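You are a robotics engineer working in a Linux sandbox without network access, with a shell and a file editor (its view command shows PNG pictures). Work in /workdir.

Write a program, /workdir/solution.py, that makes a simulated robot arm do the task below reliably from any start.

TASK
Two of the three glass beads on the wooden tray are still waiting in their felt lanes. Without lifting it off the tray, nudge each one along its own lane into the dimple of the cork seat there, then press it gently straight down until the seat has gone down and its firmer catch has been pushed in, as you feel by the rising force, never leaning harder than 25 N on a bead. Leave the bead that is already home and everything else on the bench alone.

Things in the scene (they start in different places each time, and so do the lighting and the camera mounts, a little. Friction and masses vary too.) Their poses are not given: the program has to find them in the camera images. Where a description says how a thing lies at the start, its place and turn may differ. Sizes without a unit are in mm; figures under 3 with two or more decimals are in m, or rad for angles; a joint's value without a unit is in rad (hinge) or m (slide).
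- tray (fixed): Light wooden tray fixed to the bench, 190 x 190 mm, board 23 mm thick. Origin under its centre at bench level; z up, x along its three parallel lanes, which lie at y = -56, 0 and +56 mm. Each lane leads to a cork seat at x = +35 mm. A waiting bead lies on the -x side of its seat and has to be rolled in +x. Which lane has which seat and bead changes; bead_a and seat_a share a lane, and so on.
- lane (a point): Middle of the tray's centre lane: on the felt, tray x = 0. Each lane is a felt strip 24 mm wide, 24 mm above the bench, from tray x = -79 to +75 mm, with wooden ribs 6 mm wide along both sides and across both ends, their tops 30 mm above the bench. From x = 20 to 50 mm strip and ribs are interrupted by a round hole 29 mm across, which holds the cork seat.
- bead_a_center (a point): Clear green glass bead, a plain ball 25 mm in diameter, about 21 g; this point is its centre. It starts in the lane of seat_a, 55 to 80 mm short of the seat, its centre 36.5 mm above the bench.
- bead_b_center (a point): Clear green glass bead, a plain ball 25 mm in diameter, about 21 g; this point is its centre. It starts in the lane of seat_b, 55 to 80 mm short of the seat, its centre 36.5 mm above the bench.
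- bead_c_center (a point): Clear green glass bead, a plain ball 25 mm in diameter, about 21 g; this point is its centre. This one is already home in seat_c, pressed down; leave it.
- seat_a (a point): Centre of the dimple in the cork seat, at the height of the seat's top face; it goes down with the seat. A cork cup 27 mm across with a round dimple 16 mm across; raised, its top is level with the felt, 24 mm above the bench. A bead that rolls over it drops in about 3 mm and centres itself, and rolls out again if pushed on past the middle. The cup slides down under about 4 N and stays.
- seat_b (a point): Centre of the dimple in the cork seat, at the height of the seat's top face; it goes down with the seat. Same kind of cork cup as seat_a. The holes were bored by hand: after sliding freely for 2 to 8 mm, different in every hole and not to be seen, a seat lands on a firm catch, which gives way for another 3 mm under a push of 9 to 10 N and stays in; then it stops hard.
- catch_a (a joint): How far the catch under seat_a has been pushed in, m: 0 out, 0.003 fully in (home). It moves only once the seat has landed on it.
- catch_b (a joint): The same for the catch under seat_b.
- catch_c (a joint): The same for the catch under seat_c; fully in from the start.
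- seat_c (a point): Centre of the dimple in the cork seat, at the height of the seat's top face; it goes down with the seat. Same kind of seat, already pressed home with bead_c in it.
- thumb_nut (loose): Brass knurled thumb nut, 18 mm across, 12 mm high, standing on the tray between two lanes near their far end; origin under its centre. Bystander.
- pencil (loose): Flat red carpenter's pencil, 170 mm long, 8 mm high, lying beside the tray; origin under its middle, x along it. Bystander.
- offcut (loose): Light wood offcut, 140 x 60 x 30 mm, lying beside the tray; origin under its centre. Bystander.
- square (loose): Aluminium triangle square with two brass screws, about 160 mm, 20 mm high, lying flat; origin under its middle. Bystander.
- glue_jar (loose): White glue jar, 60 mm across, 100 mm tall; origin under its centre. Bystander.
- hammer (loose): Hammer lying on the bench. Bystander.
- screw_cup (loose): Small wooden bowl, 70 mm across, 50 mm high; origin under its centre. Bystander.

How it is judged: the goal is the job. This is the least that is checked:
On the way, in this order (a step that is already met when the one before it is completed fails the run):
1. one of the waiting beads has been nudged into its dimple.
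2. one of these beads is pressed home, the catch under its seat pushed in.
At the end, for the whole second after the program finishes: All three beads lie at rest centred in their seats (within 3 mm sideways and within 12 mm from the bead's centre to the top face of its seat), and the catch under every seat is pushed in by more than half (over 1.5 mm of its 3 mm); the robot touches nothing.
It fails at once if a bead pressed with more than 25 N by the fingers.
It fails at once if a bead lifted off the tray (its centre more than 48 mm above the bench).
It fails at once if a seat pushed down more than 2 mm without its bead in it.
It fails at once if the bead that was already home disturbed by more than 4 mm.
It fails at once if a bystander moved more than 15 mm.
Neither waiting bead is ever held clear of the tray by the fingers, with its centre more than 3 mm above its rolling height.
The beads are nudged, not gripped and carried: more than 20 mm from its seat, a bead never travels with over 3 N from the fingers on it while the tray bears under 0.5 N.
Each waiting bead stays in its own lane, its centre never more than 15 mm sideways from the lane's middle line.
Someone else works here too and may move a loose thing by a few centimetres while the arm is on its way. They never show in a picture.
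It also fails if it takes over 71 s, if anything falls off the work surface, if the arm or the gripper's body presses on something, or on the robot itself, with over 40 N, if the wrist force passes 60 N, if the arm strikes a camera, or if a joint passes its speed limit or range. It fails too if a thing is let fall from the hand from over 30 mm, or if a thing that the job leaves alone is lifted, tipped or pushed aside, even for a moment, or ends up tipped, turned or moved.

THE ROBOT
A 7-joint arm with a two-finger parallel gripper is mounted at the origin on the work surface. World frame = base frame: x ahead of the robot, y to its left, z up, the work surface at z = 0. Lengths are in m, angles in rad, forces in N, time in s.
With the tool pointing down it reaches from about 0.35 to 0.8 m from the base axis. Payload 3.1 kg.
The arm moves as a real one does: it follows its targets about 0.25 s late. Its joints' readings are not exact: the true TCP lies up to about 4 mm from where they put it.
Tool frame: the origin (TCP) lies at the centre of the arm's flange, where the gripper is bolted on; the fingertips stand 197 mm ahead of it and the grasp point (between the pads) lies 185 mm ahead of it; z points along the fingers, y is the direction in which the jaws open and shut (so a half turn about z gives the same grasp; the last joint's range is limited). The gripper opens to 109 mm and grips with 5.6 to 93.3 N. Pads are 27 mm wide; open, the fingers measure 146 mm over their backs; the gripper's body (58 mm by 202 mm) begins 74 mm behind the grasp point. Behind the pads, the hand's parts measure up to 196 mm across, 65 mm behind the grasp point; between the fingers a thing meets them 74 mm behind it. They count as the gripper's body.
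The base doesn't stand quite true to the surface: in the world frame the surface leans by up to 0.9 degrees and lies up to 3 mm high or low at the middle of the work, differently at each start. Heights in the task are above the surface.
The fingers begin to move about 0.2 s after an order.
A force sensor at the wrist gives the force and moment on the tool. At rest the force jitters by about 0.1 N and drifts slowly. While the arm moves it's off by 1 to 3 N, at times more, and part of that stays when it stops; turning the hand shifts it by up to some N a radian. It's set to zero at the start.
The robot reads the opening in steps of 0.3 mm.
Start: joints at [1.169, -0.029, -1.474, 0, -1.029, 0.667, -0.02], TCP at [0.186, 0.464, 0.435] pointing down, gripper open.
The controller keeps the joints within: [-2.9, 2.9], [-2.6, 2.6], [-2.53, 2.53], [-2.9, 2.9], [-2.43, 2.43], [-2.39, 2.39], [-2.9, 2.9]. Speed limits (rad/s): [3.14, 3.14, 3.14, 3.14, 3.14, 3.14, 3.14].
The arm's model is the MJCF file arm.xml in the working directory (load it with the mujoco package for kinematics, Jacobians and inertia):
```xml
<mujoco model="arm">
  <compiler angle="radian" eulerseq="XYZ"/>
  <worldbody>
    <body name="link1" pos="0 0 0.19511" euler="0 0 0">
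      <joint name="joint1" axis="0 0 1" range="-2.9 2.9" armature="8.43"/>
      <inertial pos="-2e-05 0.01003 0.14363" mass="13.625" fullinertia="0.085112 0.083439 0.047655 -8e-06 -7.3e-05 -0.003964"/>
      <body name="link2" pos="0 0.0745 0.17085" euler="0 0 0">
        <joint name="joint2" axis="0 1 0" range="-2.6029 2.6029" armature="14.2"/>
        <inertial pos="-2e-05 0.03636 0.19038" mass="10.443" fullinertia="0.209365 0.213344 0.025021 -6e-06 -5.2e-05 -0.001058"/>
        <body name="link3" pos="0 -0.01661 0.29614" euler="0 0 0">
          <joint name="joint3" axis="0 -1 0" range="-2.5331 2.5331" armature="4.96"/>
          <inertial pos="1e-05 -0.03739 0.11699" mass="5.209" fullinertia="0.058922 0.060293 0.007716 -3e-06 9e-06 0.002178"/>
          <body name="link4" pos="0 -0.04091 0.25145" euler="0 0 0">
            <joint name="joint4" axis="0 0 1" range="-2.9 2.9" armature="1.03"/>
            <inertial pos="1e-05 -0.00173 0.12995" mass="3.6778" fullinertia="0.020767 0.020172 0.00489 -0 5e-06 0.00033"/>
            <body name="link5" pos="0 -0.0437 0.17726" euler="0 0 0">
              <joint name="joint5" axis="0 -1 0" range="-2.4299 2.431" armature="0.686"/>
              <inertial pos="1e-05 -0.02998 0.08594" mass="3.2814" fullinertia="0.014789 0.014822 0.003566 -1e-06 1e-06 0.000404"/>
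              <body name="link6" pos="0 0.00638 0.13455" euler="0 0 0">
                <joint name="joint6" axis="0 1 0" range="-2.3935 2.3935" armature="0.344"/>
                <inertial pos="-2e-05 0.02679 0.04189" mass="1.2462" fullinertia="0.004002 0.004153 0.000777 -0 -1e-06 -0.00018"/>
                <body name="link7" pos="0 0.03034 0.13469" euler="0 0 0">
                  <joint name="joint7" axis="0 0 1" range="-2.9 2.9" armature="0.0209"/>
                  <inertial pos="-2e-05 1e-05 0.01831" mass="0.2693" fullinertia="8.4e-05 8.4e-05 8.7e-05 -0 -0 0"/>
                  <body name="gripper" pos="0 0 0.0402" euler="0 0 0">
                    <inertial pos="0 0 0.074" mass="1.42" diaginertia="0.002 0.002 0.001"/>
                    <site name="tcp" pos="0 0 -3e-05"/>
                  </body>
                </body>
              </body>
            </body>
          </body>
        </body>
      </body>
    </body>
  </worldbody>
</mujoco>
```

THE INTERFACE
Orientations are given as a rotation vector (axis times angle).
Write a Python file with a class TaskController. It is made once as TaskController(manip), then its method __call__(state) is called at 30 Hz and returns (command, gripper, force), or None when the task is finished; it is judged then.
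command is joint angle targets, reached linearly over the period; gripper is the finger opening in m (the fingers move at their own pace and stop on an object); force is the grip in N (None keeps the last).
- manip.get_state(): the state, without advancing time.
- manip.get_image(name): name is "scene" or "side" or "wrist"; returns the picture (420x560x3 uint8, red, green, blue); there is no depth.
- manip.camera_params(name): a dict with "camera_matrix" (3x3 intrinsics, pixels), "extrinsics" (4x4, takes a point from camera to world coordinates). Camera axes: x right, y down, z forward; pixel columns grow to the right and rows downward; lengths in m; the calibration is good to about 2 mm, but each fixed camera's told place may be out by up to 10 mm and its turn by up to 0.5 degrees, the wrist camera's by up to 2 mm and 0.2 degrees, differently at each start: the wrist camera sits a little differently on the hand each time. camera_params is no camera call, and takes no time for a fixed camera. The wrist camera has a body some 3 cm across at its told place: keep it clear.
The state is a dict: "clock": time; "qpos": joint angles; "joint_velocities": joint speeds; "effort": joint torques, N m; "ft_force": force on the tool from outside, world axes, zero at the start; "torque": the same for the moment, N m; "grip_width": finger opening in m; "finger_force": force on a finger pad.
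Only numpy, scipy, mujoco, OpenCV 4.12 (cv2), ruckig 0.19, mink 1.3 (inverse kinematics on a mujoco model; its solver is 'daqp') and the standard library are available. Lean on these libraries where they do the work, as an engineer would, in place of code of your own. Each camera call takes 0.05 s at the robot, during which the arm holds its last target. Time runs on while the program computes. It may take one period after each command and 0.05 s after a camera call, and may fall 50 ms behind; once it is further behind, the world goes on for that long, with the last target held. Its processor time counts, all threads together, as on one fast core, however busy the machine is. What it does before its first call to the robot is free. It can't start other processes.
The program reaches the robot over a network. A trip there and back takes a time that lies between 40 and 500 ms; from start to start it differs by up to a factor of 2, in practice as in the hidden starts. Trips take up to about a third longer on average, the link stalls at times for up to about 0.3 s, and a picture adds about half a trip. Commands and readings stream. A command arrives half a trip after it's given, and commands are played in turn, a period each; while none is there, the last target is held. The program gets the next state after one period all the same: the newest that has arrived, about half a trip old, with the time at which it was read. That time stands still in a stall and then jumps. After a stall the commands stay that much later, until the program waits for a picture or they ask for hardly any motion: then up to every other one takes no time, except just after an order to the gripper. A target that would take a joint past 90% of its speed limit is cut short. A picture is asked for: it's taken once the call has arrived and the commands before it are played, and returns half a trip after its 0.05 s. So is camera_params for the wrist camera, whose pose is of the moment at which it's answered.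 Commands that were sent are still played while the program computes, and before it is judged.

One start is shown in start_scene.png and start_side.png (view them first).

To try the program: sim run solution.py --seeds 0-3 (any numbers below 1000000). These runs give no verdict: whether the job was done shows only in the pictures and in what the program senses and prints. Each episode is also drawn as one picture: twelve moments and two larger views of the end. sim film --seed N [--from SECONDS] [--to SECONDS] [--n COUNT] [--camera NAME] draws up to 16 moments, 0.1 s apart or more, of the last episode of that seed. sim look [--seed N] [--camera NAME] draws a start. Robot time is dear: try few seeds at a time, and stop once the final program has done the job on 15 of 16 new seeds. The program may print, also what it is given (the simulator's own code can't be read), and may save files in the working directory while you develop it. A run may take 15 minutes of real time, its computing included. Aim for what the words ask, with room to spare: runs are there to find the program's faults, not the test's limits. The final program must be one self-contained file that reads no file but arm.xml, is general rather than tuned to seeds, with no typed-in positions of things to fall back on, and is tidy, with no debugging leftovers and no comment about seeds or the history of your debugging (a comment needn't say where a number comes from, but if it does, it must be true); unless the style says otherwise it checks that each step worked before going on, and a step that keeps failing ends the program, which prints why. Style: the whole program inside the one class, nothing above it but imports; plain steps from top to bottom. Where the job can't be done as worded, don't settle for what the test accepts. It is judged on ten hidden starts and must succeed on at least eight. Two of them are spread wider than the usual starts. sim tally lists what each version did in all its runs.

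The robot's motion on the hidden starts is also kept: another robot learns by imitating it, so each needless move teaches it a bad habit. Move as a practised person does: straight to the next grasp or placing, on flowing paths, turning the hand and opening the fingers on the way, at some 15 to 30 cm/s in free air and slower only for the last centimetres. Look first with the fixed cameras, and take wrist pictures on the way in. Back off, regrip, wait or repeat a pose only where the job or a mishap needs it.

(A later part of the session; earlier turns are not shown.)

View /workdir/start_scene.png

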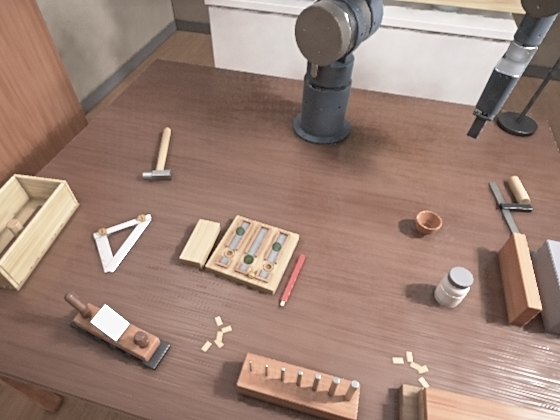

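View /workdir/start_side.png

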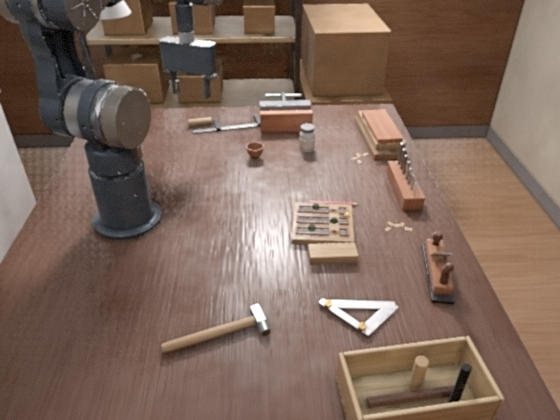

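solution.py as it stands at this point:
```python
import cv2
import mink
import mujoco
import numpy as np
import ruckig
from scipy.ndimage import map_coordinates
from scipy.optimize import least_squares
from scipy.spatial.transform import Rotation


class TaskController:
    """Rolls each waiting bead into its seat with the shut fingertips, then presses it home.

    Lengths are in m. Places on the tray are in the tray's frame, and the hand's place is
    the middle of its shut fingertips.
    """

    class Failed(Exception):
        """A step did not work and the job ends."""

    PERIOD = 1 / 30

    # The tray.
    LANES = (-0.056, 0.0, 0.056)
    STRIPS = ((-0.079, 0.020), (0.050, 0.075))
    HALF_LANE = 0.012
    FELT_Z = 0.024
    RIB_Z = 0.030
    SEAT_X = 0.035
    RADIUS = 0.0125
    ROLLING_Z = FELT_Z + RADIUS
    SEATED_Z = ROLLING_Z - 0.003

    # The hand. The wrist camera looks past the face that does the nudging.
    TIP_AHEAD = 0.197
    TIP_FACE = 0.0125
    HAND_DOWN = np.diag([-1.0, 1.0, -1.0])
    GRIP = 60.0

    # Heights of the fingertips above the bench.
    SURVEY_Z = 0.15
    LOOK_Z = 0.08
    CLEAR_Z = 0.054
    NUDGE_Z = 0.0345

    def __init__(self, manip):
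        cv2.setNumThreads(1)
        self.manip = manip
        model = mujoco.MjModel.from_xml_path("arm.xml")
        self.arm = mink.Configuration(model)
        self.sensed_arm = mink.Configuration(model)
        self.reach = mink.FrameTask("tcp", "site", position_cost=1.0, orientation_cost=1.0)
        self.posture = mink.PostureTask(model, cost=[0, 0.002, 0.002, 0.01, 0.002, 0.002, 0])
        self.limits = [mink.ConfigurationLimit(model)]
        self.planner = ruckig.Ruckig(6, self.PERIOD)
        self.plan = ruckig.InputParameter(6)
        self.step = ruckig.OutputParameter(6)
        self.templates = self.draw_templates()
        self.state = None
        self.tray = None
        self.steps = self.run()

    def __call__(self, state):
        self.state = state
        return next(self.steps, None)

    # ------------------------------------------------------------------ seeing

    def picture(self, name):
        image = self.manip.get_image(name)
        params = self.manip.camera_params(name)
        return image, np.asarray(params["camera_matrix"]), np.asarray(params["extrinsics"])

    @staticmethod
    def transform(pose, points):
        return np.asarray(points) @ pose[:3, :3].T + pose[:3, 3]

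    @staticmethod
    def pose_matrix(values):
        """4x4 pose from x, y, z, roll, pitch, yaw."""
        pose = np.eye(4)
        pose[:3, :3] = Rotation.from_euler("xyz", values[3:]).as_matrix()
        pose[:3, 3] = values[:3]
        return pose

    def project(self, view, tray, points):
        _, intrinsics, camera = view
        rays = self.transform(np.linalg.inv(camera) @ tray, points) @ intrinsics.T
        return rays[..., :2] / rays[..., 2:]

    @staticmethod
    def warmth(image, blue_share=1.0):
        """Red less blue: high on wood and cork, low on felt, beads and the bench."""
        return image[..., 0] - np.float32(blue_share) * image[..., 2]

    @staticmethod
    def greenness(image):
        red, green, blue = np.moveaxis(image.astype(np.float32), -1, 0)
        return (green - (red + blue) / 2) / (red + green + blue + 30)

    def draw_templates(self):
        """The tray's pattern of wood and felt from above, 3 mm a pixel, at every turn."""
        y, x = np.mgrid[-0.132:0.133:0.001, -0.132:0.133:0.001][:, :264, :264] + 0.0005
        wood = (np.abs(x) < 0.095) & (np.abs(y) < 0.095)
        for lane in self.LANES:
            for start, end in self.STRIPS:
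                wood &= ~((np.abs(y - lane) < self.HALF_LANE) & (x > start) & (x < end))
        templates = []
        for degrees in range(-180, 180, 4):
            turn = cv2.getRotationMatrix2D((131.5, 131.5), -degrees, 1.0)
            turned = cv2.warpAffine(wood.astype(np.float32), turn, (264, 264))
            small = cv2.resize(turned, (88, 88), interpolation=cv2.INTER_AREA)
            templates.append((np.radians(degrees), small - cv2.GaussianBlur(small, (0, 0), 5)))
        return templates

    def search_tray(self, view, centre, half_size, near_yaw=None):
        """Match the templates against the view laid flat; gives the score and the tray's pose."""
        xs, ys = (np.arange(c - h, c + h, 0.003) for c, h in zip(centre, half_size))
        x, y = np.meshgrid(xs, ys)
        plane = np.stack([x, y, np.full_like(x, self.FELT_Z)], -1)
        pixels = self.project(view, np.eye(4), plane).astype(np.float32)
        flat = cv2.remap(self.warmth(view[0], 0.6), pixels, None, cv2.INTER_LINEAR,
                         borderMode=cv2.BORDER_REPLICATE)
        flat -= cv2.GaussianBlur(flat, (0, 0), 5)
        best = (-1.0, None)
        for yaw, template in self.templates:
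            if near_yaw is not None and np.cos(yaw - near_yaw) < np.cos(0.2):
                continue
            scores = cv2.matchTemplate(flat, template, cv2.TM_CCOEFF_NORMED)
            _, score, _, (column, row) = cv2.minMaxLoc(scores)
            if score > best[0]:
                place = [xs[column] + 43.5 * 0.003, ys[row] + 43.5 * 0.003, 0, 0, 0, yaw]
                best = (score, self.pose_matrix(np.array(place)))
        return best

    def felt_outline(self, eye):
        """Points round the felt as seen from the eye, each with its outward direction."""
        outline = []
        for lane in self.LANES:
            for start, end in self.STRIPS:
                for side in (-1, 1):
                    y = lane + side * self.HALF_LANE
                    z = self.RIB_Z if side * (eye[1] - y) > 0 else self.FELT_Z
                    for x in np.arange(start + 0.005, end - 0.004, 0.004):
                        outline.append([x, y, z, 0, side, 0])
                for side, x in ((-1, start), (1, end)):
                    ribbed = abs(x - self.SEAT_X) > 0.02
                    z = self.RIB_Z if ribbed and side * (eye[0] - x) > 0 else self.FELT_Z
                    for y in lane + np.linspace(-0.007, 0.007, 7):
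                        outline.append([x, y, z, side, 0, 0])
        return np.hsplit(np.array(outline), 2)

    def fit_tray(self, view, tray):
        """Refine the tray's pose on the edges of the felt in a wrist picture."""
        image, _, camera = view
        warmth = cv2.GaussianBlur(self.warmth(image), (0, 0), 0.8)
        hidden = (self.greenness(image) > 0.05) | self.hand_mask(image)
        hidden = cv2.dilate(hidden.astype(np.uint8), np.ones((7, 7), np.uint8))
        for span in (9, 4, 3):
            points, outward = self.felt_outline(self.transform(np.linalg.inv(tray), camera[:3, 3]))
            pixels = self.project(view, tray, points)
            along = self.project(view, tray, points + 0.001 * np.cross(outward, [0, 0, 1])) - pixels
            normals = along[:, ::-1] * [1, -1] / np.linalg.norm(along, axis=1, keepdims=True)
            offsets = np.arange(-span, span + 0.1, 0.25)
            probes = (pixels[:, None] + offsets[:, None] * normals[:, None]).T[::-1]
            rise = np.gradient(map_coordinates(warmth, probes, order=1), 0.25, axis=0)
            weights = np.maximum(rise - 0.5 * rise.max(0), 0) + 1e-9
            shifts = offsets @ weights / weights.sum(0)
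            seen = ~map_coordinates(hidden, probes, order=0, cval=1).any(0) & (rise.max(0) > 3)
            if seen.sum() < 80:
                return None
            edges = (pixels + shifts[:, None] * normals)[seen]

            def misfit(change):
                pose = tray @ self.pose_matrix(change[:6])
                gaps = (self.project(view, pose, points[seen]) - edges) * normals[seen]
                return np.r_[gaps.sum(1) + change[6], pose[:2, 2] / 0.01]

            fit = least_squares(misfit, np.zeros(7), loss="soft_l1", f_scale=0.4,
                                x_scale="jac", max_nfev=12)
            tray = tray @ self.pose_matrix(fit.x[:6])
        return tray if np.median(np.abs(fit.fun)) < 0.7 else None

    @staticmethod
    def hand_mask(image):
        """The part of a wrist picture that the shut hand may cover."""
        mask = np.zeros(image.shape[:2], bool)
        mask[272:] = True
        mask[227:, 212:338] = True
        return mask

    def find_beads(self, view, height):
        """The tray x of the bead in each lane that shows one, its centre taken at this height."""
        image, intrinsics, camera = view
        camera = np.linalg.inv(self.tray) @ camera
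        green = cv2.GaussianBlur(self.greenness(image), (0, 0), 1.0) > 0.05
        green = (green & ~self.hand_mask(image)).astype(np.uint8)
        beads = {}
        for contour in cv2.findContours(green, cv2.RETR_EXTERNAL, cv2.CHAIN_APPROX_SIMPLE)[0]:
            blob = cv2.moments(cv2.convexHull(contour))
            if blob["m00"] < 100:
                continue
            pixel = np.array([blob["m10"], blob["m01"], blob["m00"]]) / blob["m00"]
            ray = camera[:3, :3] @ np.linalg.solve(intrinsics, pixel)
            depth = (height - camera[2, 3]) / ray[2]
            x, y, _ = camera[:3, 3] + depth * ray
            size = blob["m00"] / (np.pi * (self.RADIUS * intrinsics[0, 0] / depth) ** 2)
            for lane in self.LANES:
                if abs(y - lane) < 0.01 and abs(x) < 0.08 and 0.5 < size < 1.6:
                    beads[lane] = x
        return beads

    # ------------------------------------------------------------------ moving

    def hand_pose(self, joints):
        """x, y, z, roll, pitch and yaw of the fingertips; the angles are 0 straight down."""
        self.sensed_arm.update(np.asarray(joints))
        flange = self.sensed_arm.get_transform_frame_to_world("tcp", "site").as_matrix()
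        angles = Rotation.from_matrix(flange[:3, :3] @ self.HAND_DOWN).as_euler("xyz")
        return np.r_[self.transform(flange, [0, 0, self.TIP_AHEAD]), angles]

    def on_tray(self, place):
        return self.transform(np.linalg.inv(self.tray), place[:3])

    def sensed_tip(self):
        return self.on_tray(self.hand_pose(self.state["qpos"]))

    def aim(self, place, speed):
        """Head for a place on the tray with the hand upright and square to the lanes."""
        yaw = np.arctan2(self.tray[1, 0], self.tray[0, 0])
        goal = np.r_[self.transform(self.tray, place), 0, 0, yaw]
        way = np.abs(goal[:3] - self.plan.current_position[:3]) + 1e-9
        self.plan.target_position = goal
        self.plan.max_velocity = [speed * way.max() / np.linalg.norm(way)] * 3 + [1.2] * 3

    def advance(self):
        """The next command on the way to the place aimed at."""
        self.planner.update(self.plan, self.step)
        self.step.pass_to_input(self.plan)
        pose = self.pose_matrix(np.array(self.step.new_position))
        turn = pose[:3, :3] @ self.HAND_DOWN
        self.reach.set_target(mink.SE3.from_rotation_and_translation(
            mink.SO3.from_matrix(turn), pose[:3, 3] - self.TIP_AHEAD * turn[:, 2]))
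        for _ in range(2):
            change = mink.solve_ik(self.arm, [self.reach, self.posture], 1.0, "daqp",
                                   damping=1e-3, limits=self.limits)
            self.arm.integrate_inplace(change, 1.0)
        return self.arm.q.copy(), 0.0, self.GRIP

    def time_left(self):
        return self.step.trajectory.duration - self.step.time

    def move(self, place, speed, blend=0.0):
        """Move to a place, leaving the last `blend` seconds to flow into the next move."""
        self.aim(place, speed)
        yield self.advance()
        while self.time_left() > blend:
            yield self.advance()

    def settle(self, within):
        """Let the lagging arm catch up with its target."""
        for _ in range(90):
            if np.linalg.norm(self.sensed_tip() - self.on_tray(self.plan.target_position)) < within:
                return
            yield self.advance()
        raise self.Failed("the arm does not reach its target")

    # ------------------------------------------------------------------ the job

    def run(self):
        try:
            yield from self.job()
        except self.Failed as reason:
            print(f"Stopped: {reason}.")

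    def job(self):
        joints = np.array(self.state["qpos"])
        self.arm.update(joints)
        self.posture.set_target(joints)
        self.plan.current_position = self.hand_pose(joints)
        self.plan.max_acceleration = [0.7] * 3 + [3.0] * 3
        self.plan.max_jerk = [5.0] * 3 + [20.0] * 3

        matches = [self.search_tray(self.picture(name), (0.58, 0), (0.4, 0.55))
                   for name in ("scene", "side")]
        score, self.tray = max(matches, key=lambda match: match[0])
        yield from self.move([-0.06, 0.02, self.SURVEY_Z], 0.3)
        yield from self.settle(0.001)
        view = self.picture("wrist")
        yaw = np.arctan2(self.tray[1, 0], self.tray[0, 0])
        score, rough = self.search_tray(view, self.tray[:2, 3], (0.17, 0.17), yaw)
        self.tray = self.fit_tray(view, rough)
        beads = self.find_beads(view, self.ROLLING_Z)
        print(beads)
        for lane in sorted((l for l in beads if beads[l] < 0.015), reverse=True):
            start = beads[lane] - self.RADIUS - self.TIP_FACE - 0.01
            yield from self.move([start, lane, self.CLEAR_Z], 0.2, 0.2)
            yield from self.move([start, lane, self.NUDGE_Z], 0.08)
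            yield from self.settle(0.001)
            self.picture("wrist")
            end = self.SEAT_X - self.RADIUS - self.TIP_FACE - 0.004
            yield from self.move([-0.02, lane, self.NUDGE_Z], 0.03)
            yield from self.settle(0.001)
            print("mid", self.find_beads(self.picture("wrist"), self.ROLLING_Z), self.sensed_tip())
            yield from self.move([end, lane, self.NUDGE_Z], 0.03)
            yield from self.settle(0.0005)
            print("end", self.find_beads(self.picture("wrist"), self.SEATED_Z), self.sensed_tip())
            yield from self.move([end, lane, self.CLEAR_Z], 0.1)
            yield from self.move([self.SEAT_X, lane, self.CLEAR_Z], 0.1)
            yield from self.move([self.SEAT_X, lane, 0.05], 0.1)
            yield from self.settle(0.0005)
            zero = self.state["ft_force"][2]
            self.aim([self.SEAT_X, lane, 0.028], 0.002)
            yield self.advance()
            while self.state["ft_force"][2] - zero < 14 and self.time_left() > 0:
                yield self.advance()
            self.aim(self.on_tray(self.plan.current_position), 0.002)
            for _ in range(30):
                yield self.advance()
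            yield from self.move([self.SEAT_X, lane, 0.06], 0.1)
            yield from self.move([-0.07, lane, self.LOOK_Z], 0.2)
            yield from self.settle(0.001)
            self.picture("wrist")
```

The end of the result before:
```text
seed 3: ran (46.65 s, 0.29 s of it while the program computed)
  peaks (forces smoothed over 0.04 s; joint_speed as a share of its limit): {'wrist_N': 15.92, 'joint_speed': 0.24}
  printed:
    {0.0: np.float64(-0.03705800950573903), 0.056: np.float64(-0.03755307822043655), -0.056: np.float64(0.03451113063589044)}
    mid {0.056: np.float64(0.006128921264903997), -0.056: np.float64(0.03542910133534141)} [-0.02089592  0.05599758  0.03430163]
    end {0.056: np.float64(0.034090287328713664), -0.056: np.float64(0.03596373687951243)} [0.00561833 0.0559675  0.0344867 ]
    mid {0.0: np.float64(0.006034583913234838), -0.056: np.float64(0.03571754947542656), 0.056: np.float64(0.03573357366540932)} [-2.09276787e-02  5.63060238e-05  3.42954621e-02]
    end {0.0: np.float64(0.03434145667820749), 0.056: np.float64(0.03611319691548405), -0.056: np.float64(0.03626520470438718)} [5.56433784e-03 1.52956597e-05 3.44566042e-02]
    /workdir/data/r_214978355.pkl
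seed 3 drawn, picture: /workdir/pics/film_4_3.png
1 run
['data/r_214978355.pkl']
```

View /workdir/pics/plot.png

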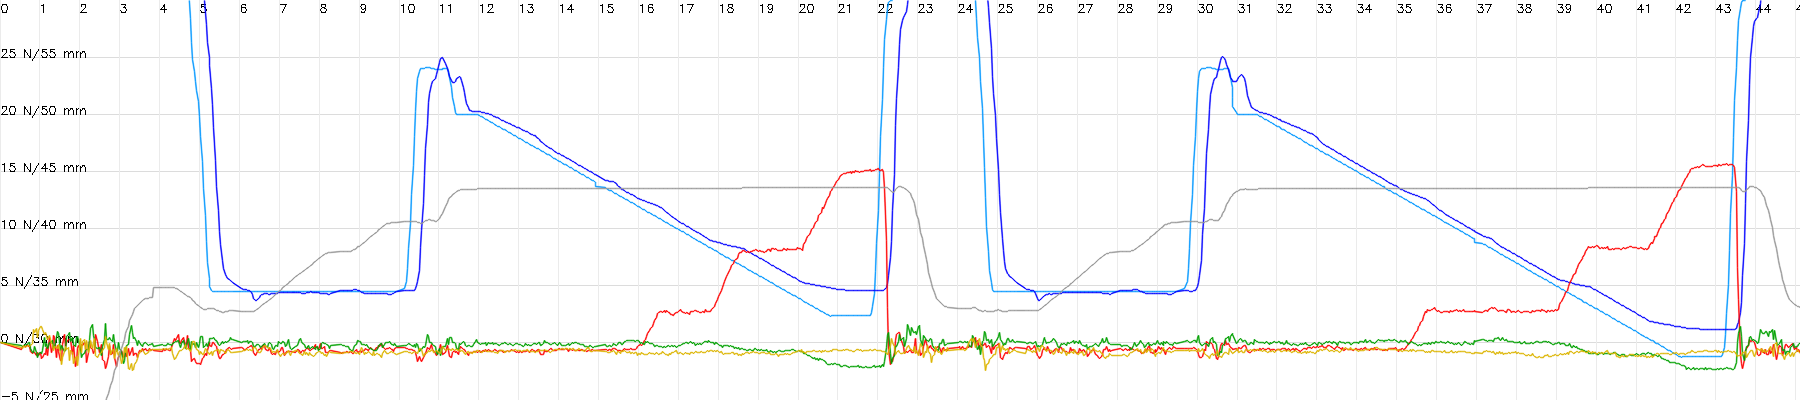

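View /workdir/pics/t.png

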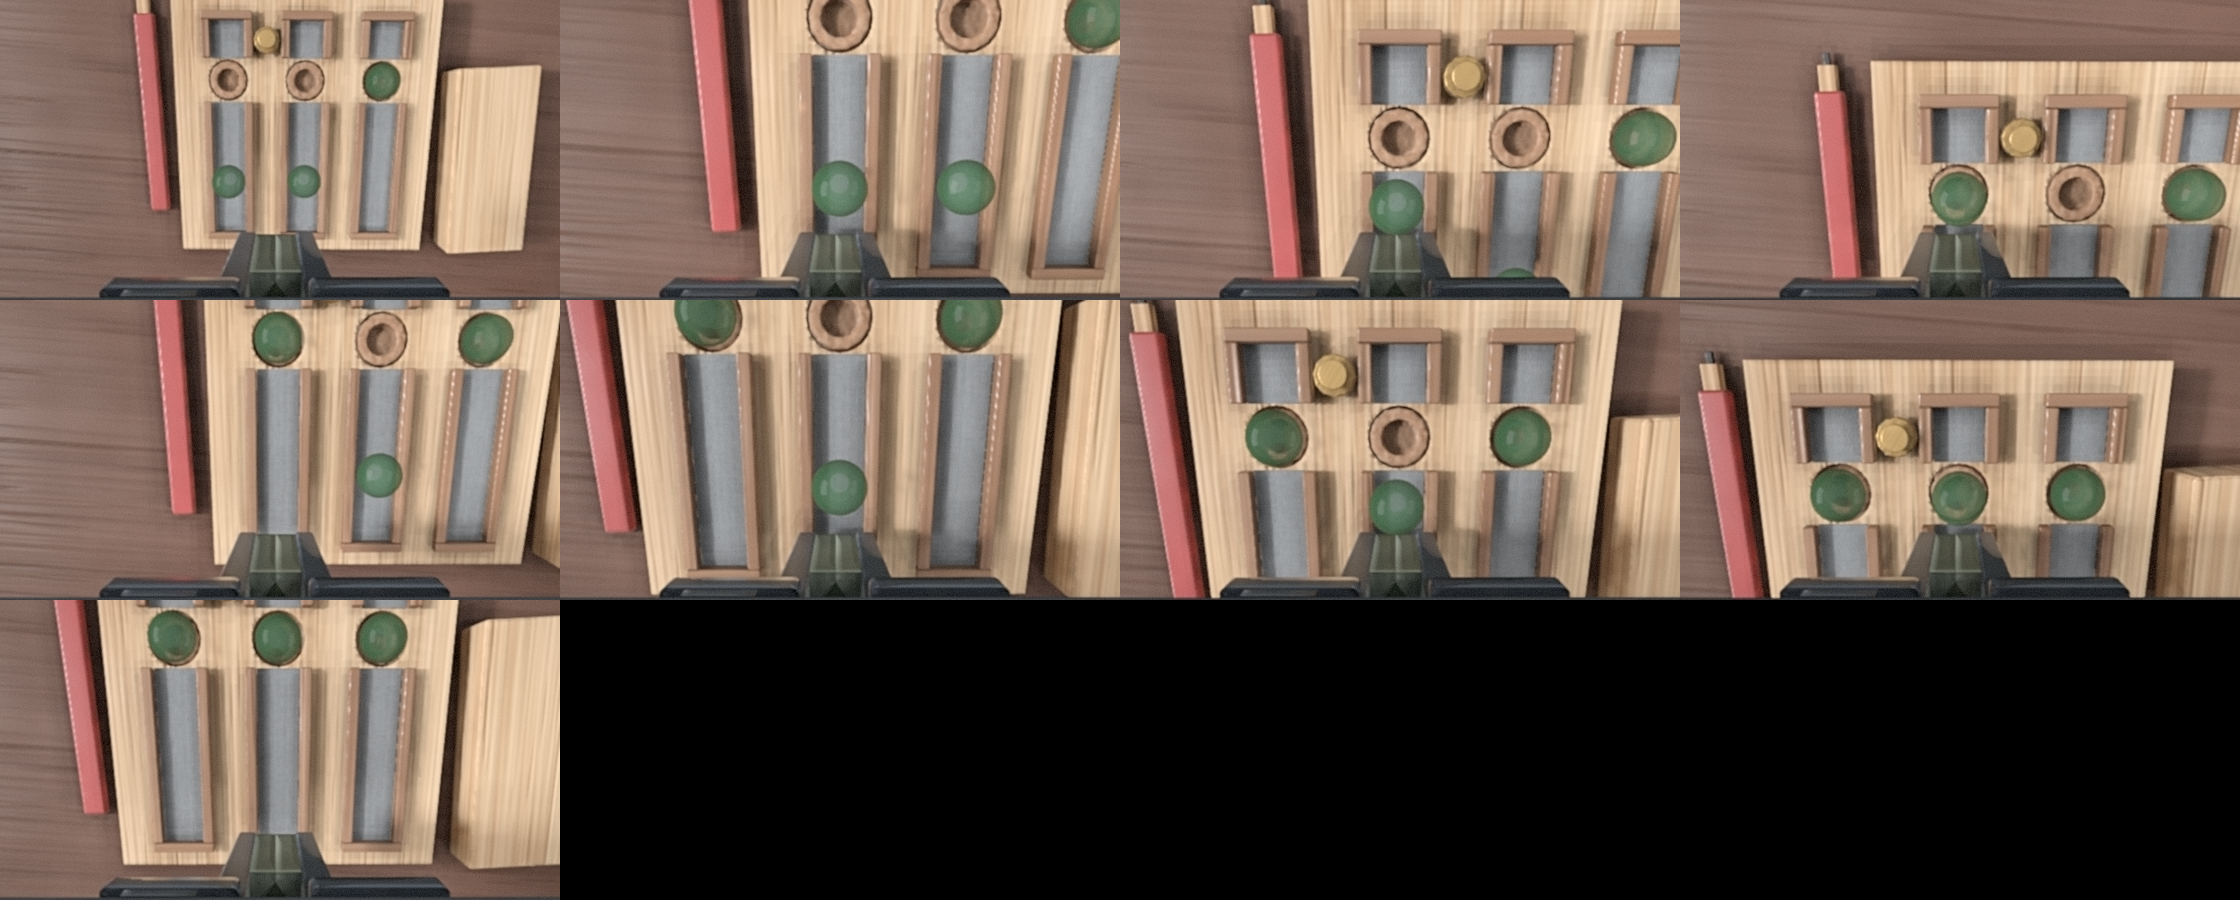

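```bash
cd /workdir; python - <<'E'
s=open('solution.py').read()
s=s[:s.index('    # ------------------------------------------------------------------ the job')]
head,rest=s.split('    # ------------------------------------------------------------------ seeing')
job='''    # ------------------------------------------------------------------ the job

    def run(self):
        """The whole job; yields one command a period."""
        self.start_motion()
        try:
            self.locate_tray()
            beads = yield from self.survey()
            waiting = [lane for lane in self.LANES[::-1] if beads[lane] < self.WAITING_X]
            for lane in waiting:
                if lane != waiting[0]:
                    beads = yield from self.look(lane)
                yield from self.roll_in(lane, beads[lane])
                yield from self.press(lane)
            yield from self.check_all_home()
            print("All three beads are home.")
        except self.Failed as reason:
            print(f"Stopped: {reason}.")
            yield from self.withdraw()

    def locate_tray(self):
        """Place the tray roughly, with whichever fixed camera shows it best."""
        views = [self.picture(name) for name in ("scene", "side")]
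        matches = [self.search_tray(view, *self.WORK_AREA) for view in views]
        score, self.tray = max(matches, key=lambda match: match[0])
        if score < 0.35:
            self.tray = None
            raise self.Failed("the fixed cameras do not show the tray")

    def survey(self):
        """Come in over the near end of the lanes and measure the tray and all three beads."""
        for attempt in range(self.TRIES):
            yield from self.move([-0.06, 0.02, self.SURVEY_Z + 0.03 * attempt], self.FAST)
            yield from self.settle(0.0015)
            view = self.picture("wrist")
            _, rough = self.search_tray(view, self.tray[:2, 3], (0.17, 0.17), self.tray_yaw())
            tray = self.fit_tray(view, rough)
            if tray is not None:
                self.tray = tray
                beads = self.find_beads(view, self.ROLLING_Z)
                if len(beads) == len(self.LANES):
                    return beads
        raise self.Failed("the wrist camera does not show the tray with its three beads")

    def look(self, lane):
        """Go to the near end of a lane and find its bead afresh."""
        for attempt in range(self.TRIES):
            back = 0.02 * attempt
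            yield from self.move([-0.07 - back, lane, self.LOOK_Z + 2 * back], self.BRISK)
            yield from self.settle(0.0015)
            beads = self.find_beads(self.picture("wrist"), self.ROLLING_Z)
            if lane in beads:
                return beads
        raise self.Failed("a bead is not to be seen in its lane")

    def roll_in(self, lane, bead):
        """Nudge a bead along its lane until the wrist camera shows it in the dimple."""
        short = self.STOP_SHORT
        behind = False
        for _ in range(self.TRIES):
            way = np.sign(self.SEAT_X - bead)
            reach = way * (self.RADIUS + self.TIP_FACE)
            if not behind:
                start = bead - reach - way * self.RUN_UP
                yield from self.move([start, lane, self.CLEAR_Z], self.BRISK, blend=0.25)
                yield from self.move([start, lane, self.NUDGE_Z], self.CAREFUL, blend=0.05)
            end = self.SEAT_X - reach - way * short
            yield from self.move([end, lane, self.NUDGE_Z], self.ROLLING)
            yield from self.settle(0.0008)

            bead = self.find_beads(self.picture("wrist"), self.SEATED_Z).get(lane)
            behind = way > 0 and bead is not None and bead < self.SEAT_X + self.CENTRED
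            if not behind:
                yield from self.lift()
                bead = (yield from self.look(lane))[lane]
            if abs(bead - self.SEAT_X) < self.CENTRED:
                return
            short += -0.003 if behind else 0.001
        raise self.Failed("a bead does not stay in its dimple")

    def press(self, lane):
        """Press a seated bead down through its catch, ever slower as the force rises."""
        yield from self.lift()
        yield from self.move([self.SEAT_X, lane, self.CLEAR_Z], self.CAREFUL, blend=0.15)
        yield from self.move([self.SEAT_X, lane, self.ABOVE_BEAD_Z], self.CAREFUL)
        free_forces = [self.state["ft_force"][2]]
        catch_z = None
        for _ in range(round(self.PRESS_TIME / self.PERIOD)):
            z = self.sensed_tip()[2]
            if z > self.ABOVE_BEAD_Z:
                free_forces.append(self.state["ft_force"][2])
            force = self.state["ft_force"][2] - np.median(free_forces[-9:])
            if force < self.CATCH_FORCE:
                catch_z = z
            given = catch_z - z if catch_z is not None else 0.0
            if force > self.HOME_FORCE and given > self.CATCH_TRAVEL:
                yield from self.lift()
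                return
            if force > self.MOST_FORCE or z < self.LOWEST_Z:
                break
            speed = np.interp(force, *self.PRESS_SPEEDS)
            self.aim([self.SEAT_X, lane, self.LOWEST_Z - 0.005], speed)
            yield self.advance()
        raise self.Failed("the catch under a seat was not felt to give way and stop")

    def check_all_home(self):
        """Draw back from the tray and see that every bead lies in its seat."""
        lane = self.commanded_tip()[1]
        yield from self.move([-0.02, lane, self.LOOK_Z + 0.02], self.BRISK)
        yield from self.settle(0.0015)
        beads = self.find_beads(self.picture("wrist"), self.HOME_Z)
        if any(abs(beads.get(lane, np.inf) - self.SEAT_X) > self.CENTRED for lane in self.LANES):
            raise self.Failed("not every bead is seen in its seat")

    def withdraw(self):
        """Take the fingers clear of the tray."""
        if self.tray is not None:
            x, y, z = self.commanded_tip()
            yield from self.move([x, y, max(z, self.LOOK_Z)], self.CAREFUL)

'''
head=head.replace('''    SEATED_Z = ROLLING_Z - 0.003
''','''    SEATED_Z = ROLLING_Z - 0.003
    HOME_Z = SEATED_Z - 0.008
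    WAITING_X = 0.025
    CENTRED = 0.004
''').replace('''    PERIOD = 1 / 30
''','''    PERIOD = 1 / 30
    TRIES = 3
    WORK_AREA = ((0.58, 0.0), (0.40, 0.55))  # middle and half size of the bench searched
''').replace('''    NUDGE_Z = 0.0345
''','''    ABOVE_BEAD_Z = 0.049
    NUDGE_Z = 0.0345
    LOWEST_Z = 0.027

    # Speeds, m/s.
    FAST = 0.30
    BRISK = 0.20
    CAREFUL = 0.10
    ROLLING = 0.04

    # Nudging: the gap to the bead at the start, and how far short of the seat's middle
    # the bead is left to drop in by itself.
    RUN_UP = 0.012
    STOP_SHORT = 0.004

    # Pressing, forces in N. The seat slides at about 4 N and the catch at 9 to 10 N.
    CATCH_FORCE = 6.5
    HOME_FORCE = 13.5
    MOST_FORCE = 18.0
    CATCH_TRAVEL = 0.0025
    PRESS_SPEEDS = ((1.0, 4.0, 9.0, 14.0), (0.008, 0.006, 0.003, 0.0015))  # force, speed
    PRESS_TIME = 12.0
''').replace("TIP_FACE = 0.0125","TIP_FACE = 0.0135")
rest=rest.replace('''    def aim(self''','''    def commanded_tip(self):
        return self.on_tray(self.plan.current_position)

    def tray_yaw(self):
        return np.arctan2(self.tray[1, 0], self.tray[0, 0])

    def start_motion(self):
        joints = np.array(self.state["qpos"])
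        self.arm.update(joints)
        self.posture.set_target(joints)
        self.plan.current_position = self.hand_pose(joints)
        self.plan.max_acceleration = [0.7] * 3 + [3.0] * 3
        self.plan.max_jerk = [5.0] * 3 + [20.0] * 3

    def aim(self''').replace('''        yaw = np.arctan2(self.tray[1, 0], self.tray[0, 0])
        goal = np.r_[self.transform(self.tray, place), 0, 0, yaw]''','''        goal = np.r_[self.transform(self.tray, place), 0, 0, self.tray_yaw()]''').replace('''    def settle(''','''    def lift(self):
        """Rise straight up until the fingertips clear the beads."""
        x, y, z = self.commanded_tip()
        if z < self.ABOVE_BEAD_Z:
            yield from self.move([x, y, self.CLEAR_Z], self.CAREFUL, blend=0.12)

    def settle(''')
open('solution.py','w').write(head+job+'    # ------------------------------------------------------------------ seeing'+rest.rstrip()+'\n')
E
cat > dev/touch.txt <<'E'

B2=TaskController
class TaskController(B2):
    def locate_tray(s):
        s.picture('wrist'); super().locate_tray()
    def roll_in(s,lane,bead):
        x=bead-0.04
        yield from s.move([x,lane,0.037],0.1); yield from s.settle(0.0005)
        z0=s.state['ft_force'][2]; s.aim([x,lane,0.02],0.003); yield s.advance()
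        zz=None
        while s.state['ft_force'][2]-z0<3 and s.time_left()>0:
            if s.state['ft_force'][2]-z0<0.8: zz=s.sensed_tip()
            yield s.advance()
        print('rib touch',zz*1000)
        yield from super().roll_in(lane,bead)
E
cat solution.py dev/wrap.txt dev/touch.txt > dev/logged.py; sim run dev/logged.py --seeds 3-5; python dev/plot.py 3
```

View /workdir/pics/plot.png

View /workdir/pics/t.png

```text
seed 3: ran (35.5 s, 0.28 s of it while the program computed)
  peaks (forces smoothed over 0.04 s; joint_speed as a share of its limit): {'wrist_N': 14.92, 'joint_speed': 0.24}
  printed:
    rib touch [-77.49070639  56.04063623  28.78021626]
    rib touch [-77.9410433   -0.13218172  29.4604197 ]
    All three beads are home.
    /workdir/data/r_215174336.pkl
seed 4: ran (34.02 s, 0.33 s of it while the program computed)
  peaks (forces smoothed over 0.04 s; joint_speed as a share of its limit): {'wrist_N': 15.63, 'joint_speed': 0.22}
  printed:
    rib touch [-81.01759898  56.00727461  30.25289916]
    rib touch [-69.93771891 -55.99669135  32.0782611 ]
    All three beads are home.
    /workdir/data/r_215173785.pkl
seed 5: ran (34.5 s, 0.29 s of it while the program computed)
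  peaks (forces smoothed over 0.04 s; joint_speed as a share of its limit): {'wrist_N': 14.9, 'joint_speed': 0.21}
  printed:
    rib touch [-83.15918214  -0.17944005  30.46330716]
    rib touch [-83.39764021 -56.01219327  31.20670959]
    All three beads are home.
    /workdir/data/r_215173456.pkl
seed 3 drawn, picture: /workdir/pics/film_7_3.png
seed 4 drawn, picture: /workdir/pics/film_7_4.png
seed 5 drawn, picture: /workdir/pics/film_7_5.png
3 run
['data/r_215173456.pkl', 'data/r_215173785.pkl', 'data/r_215174336.pkl']
```

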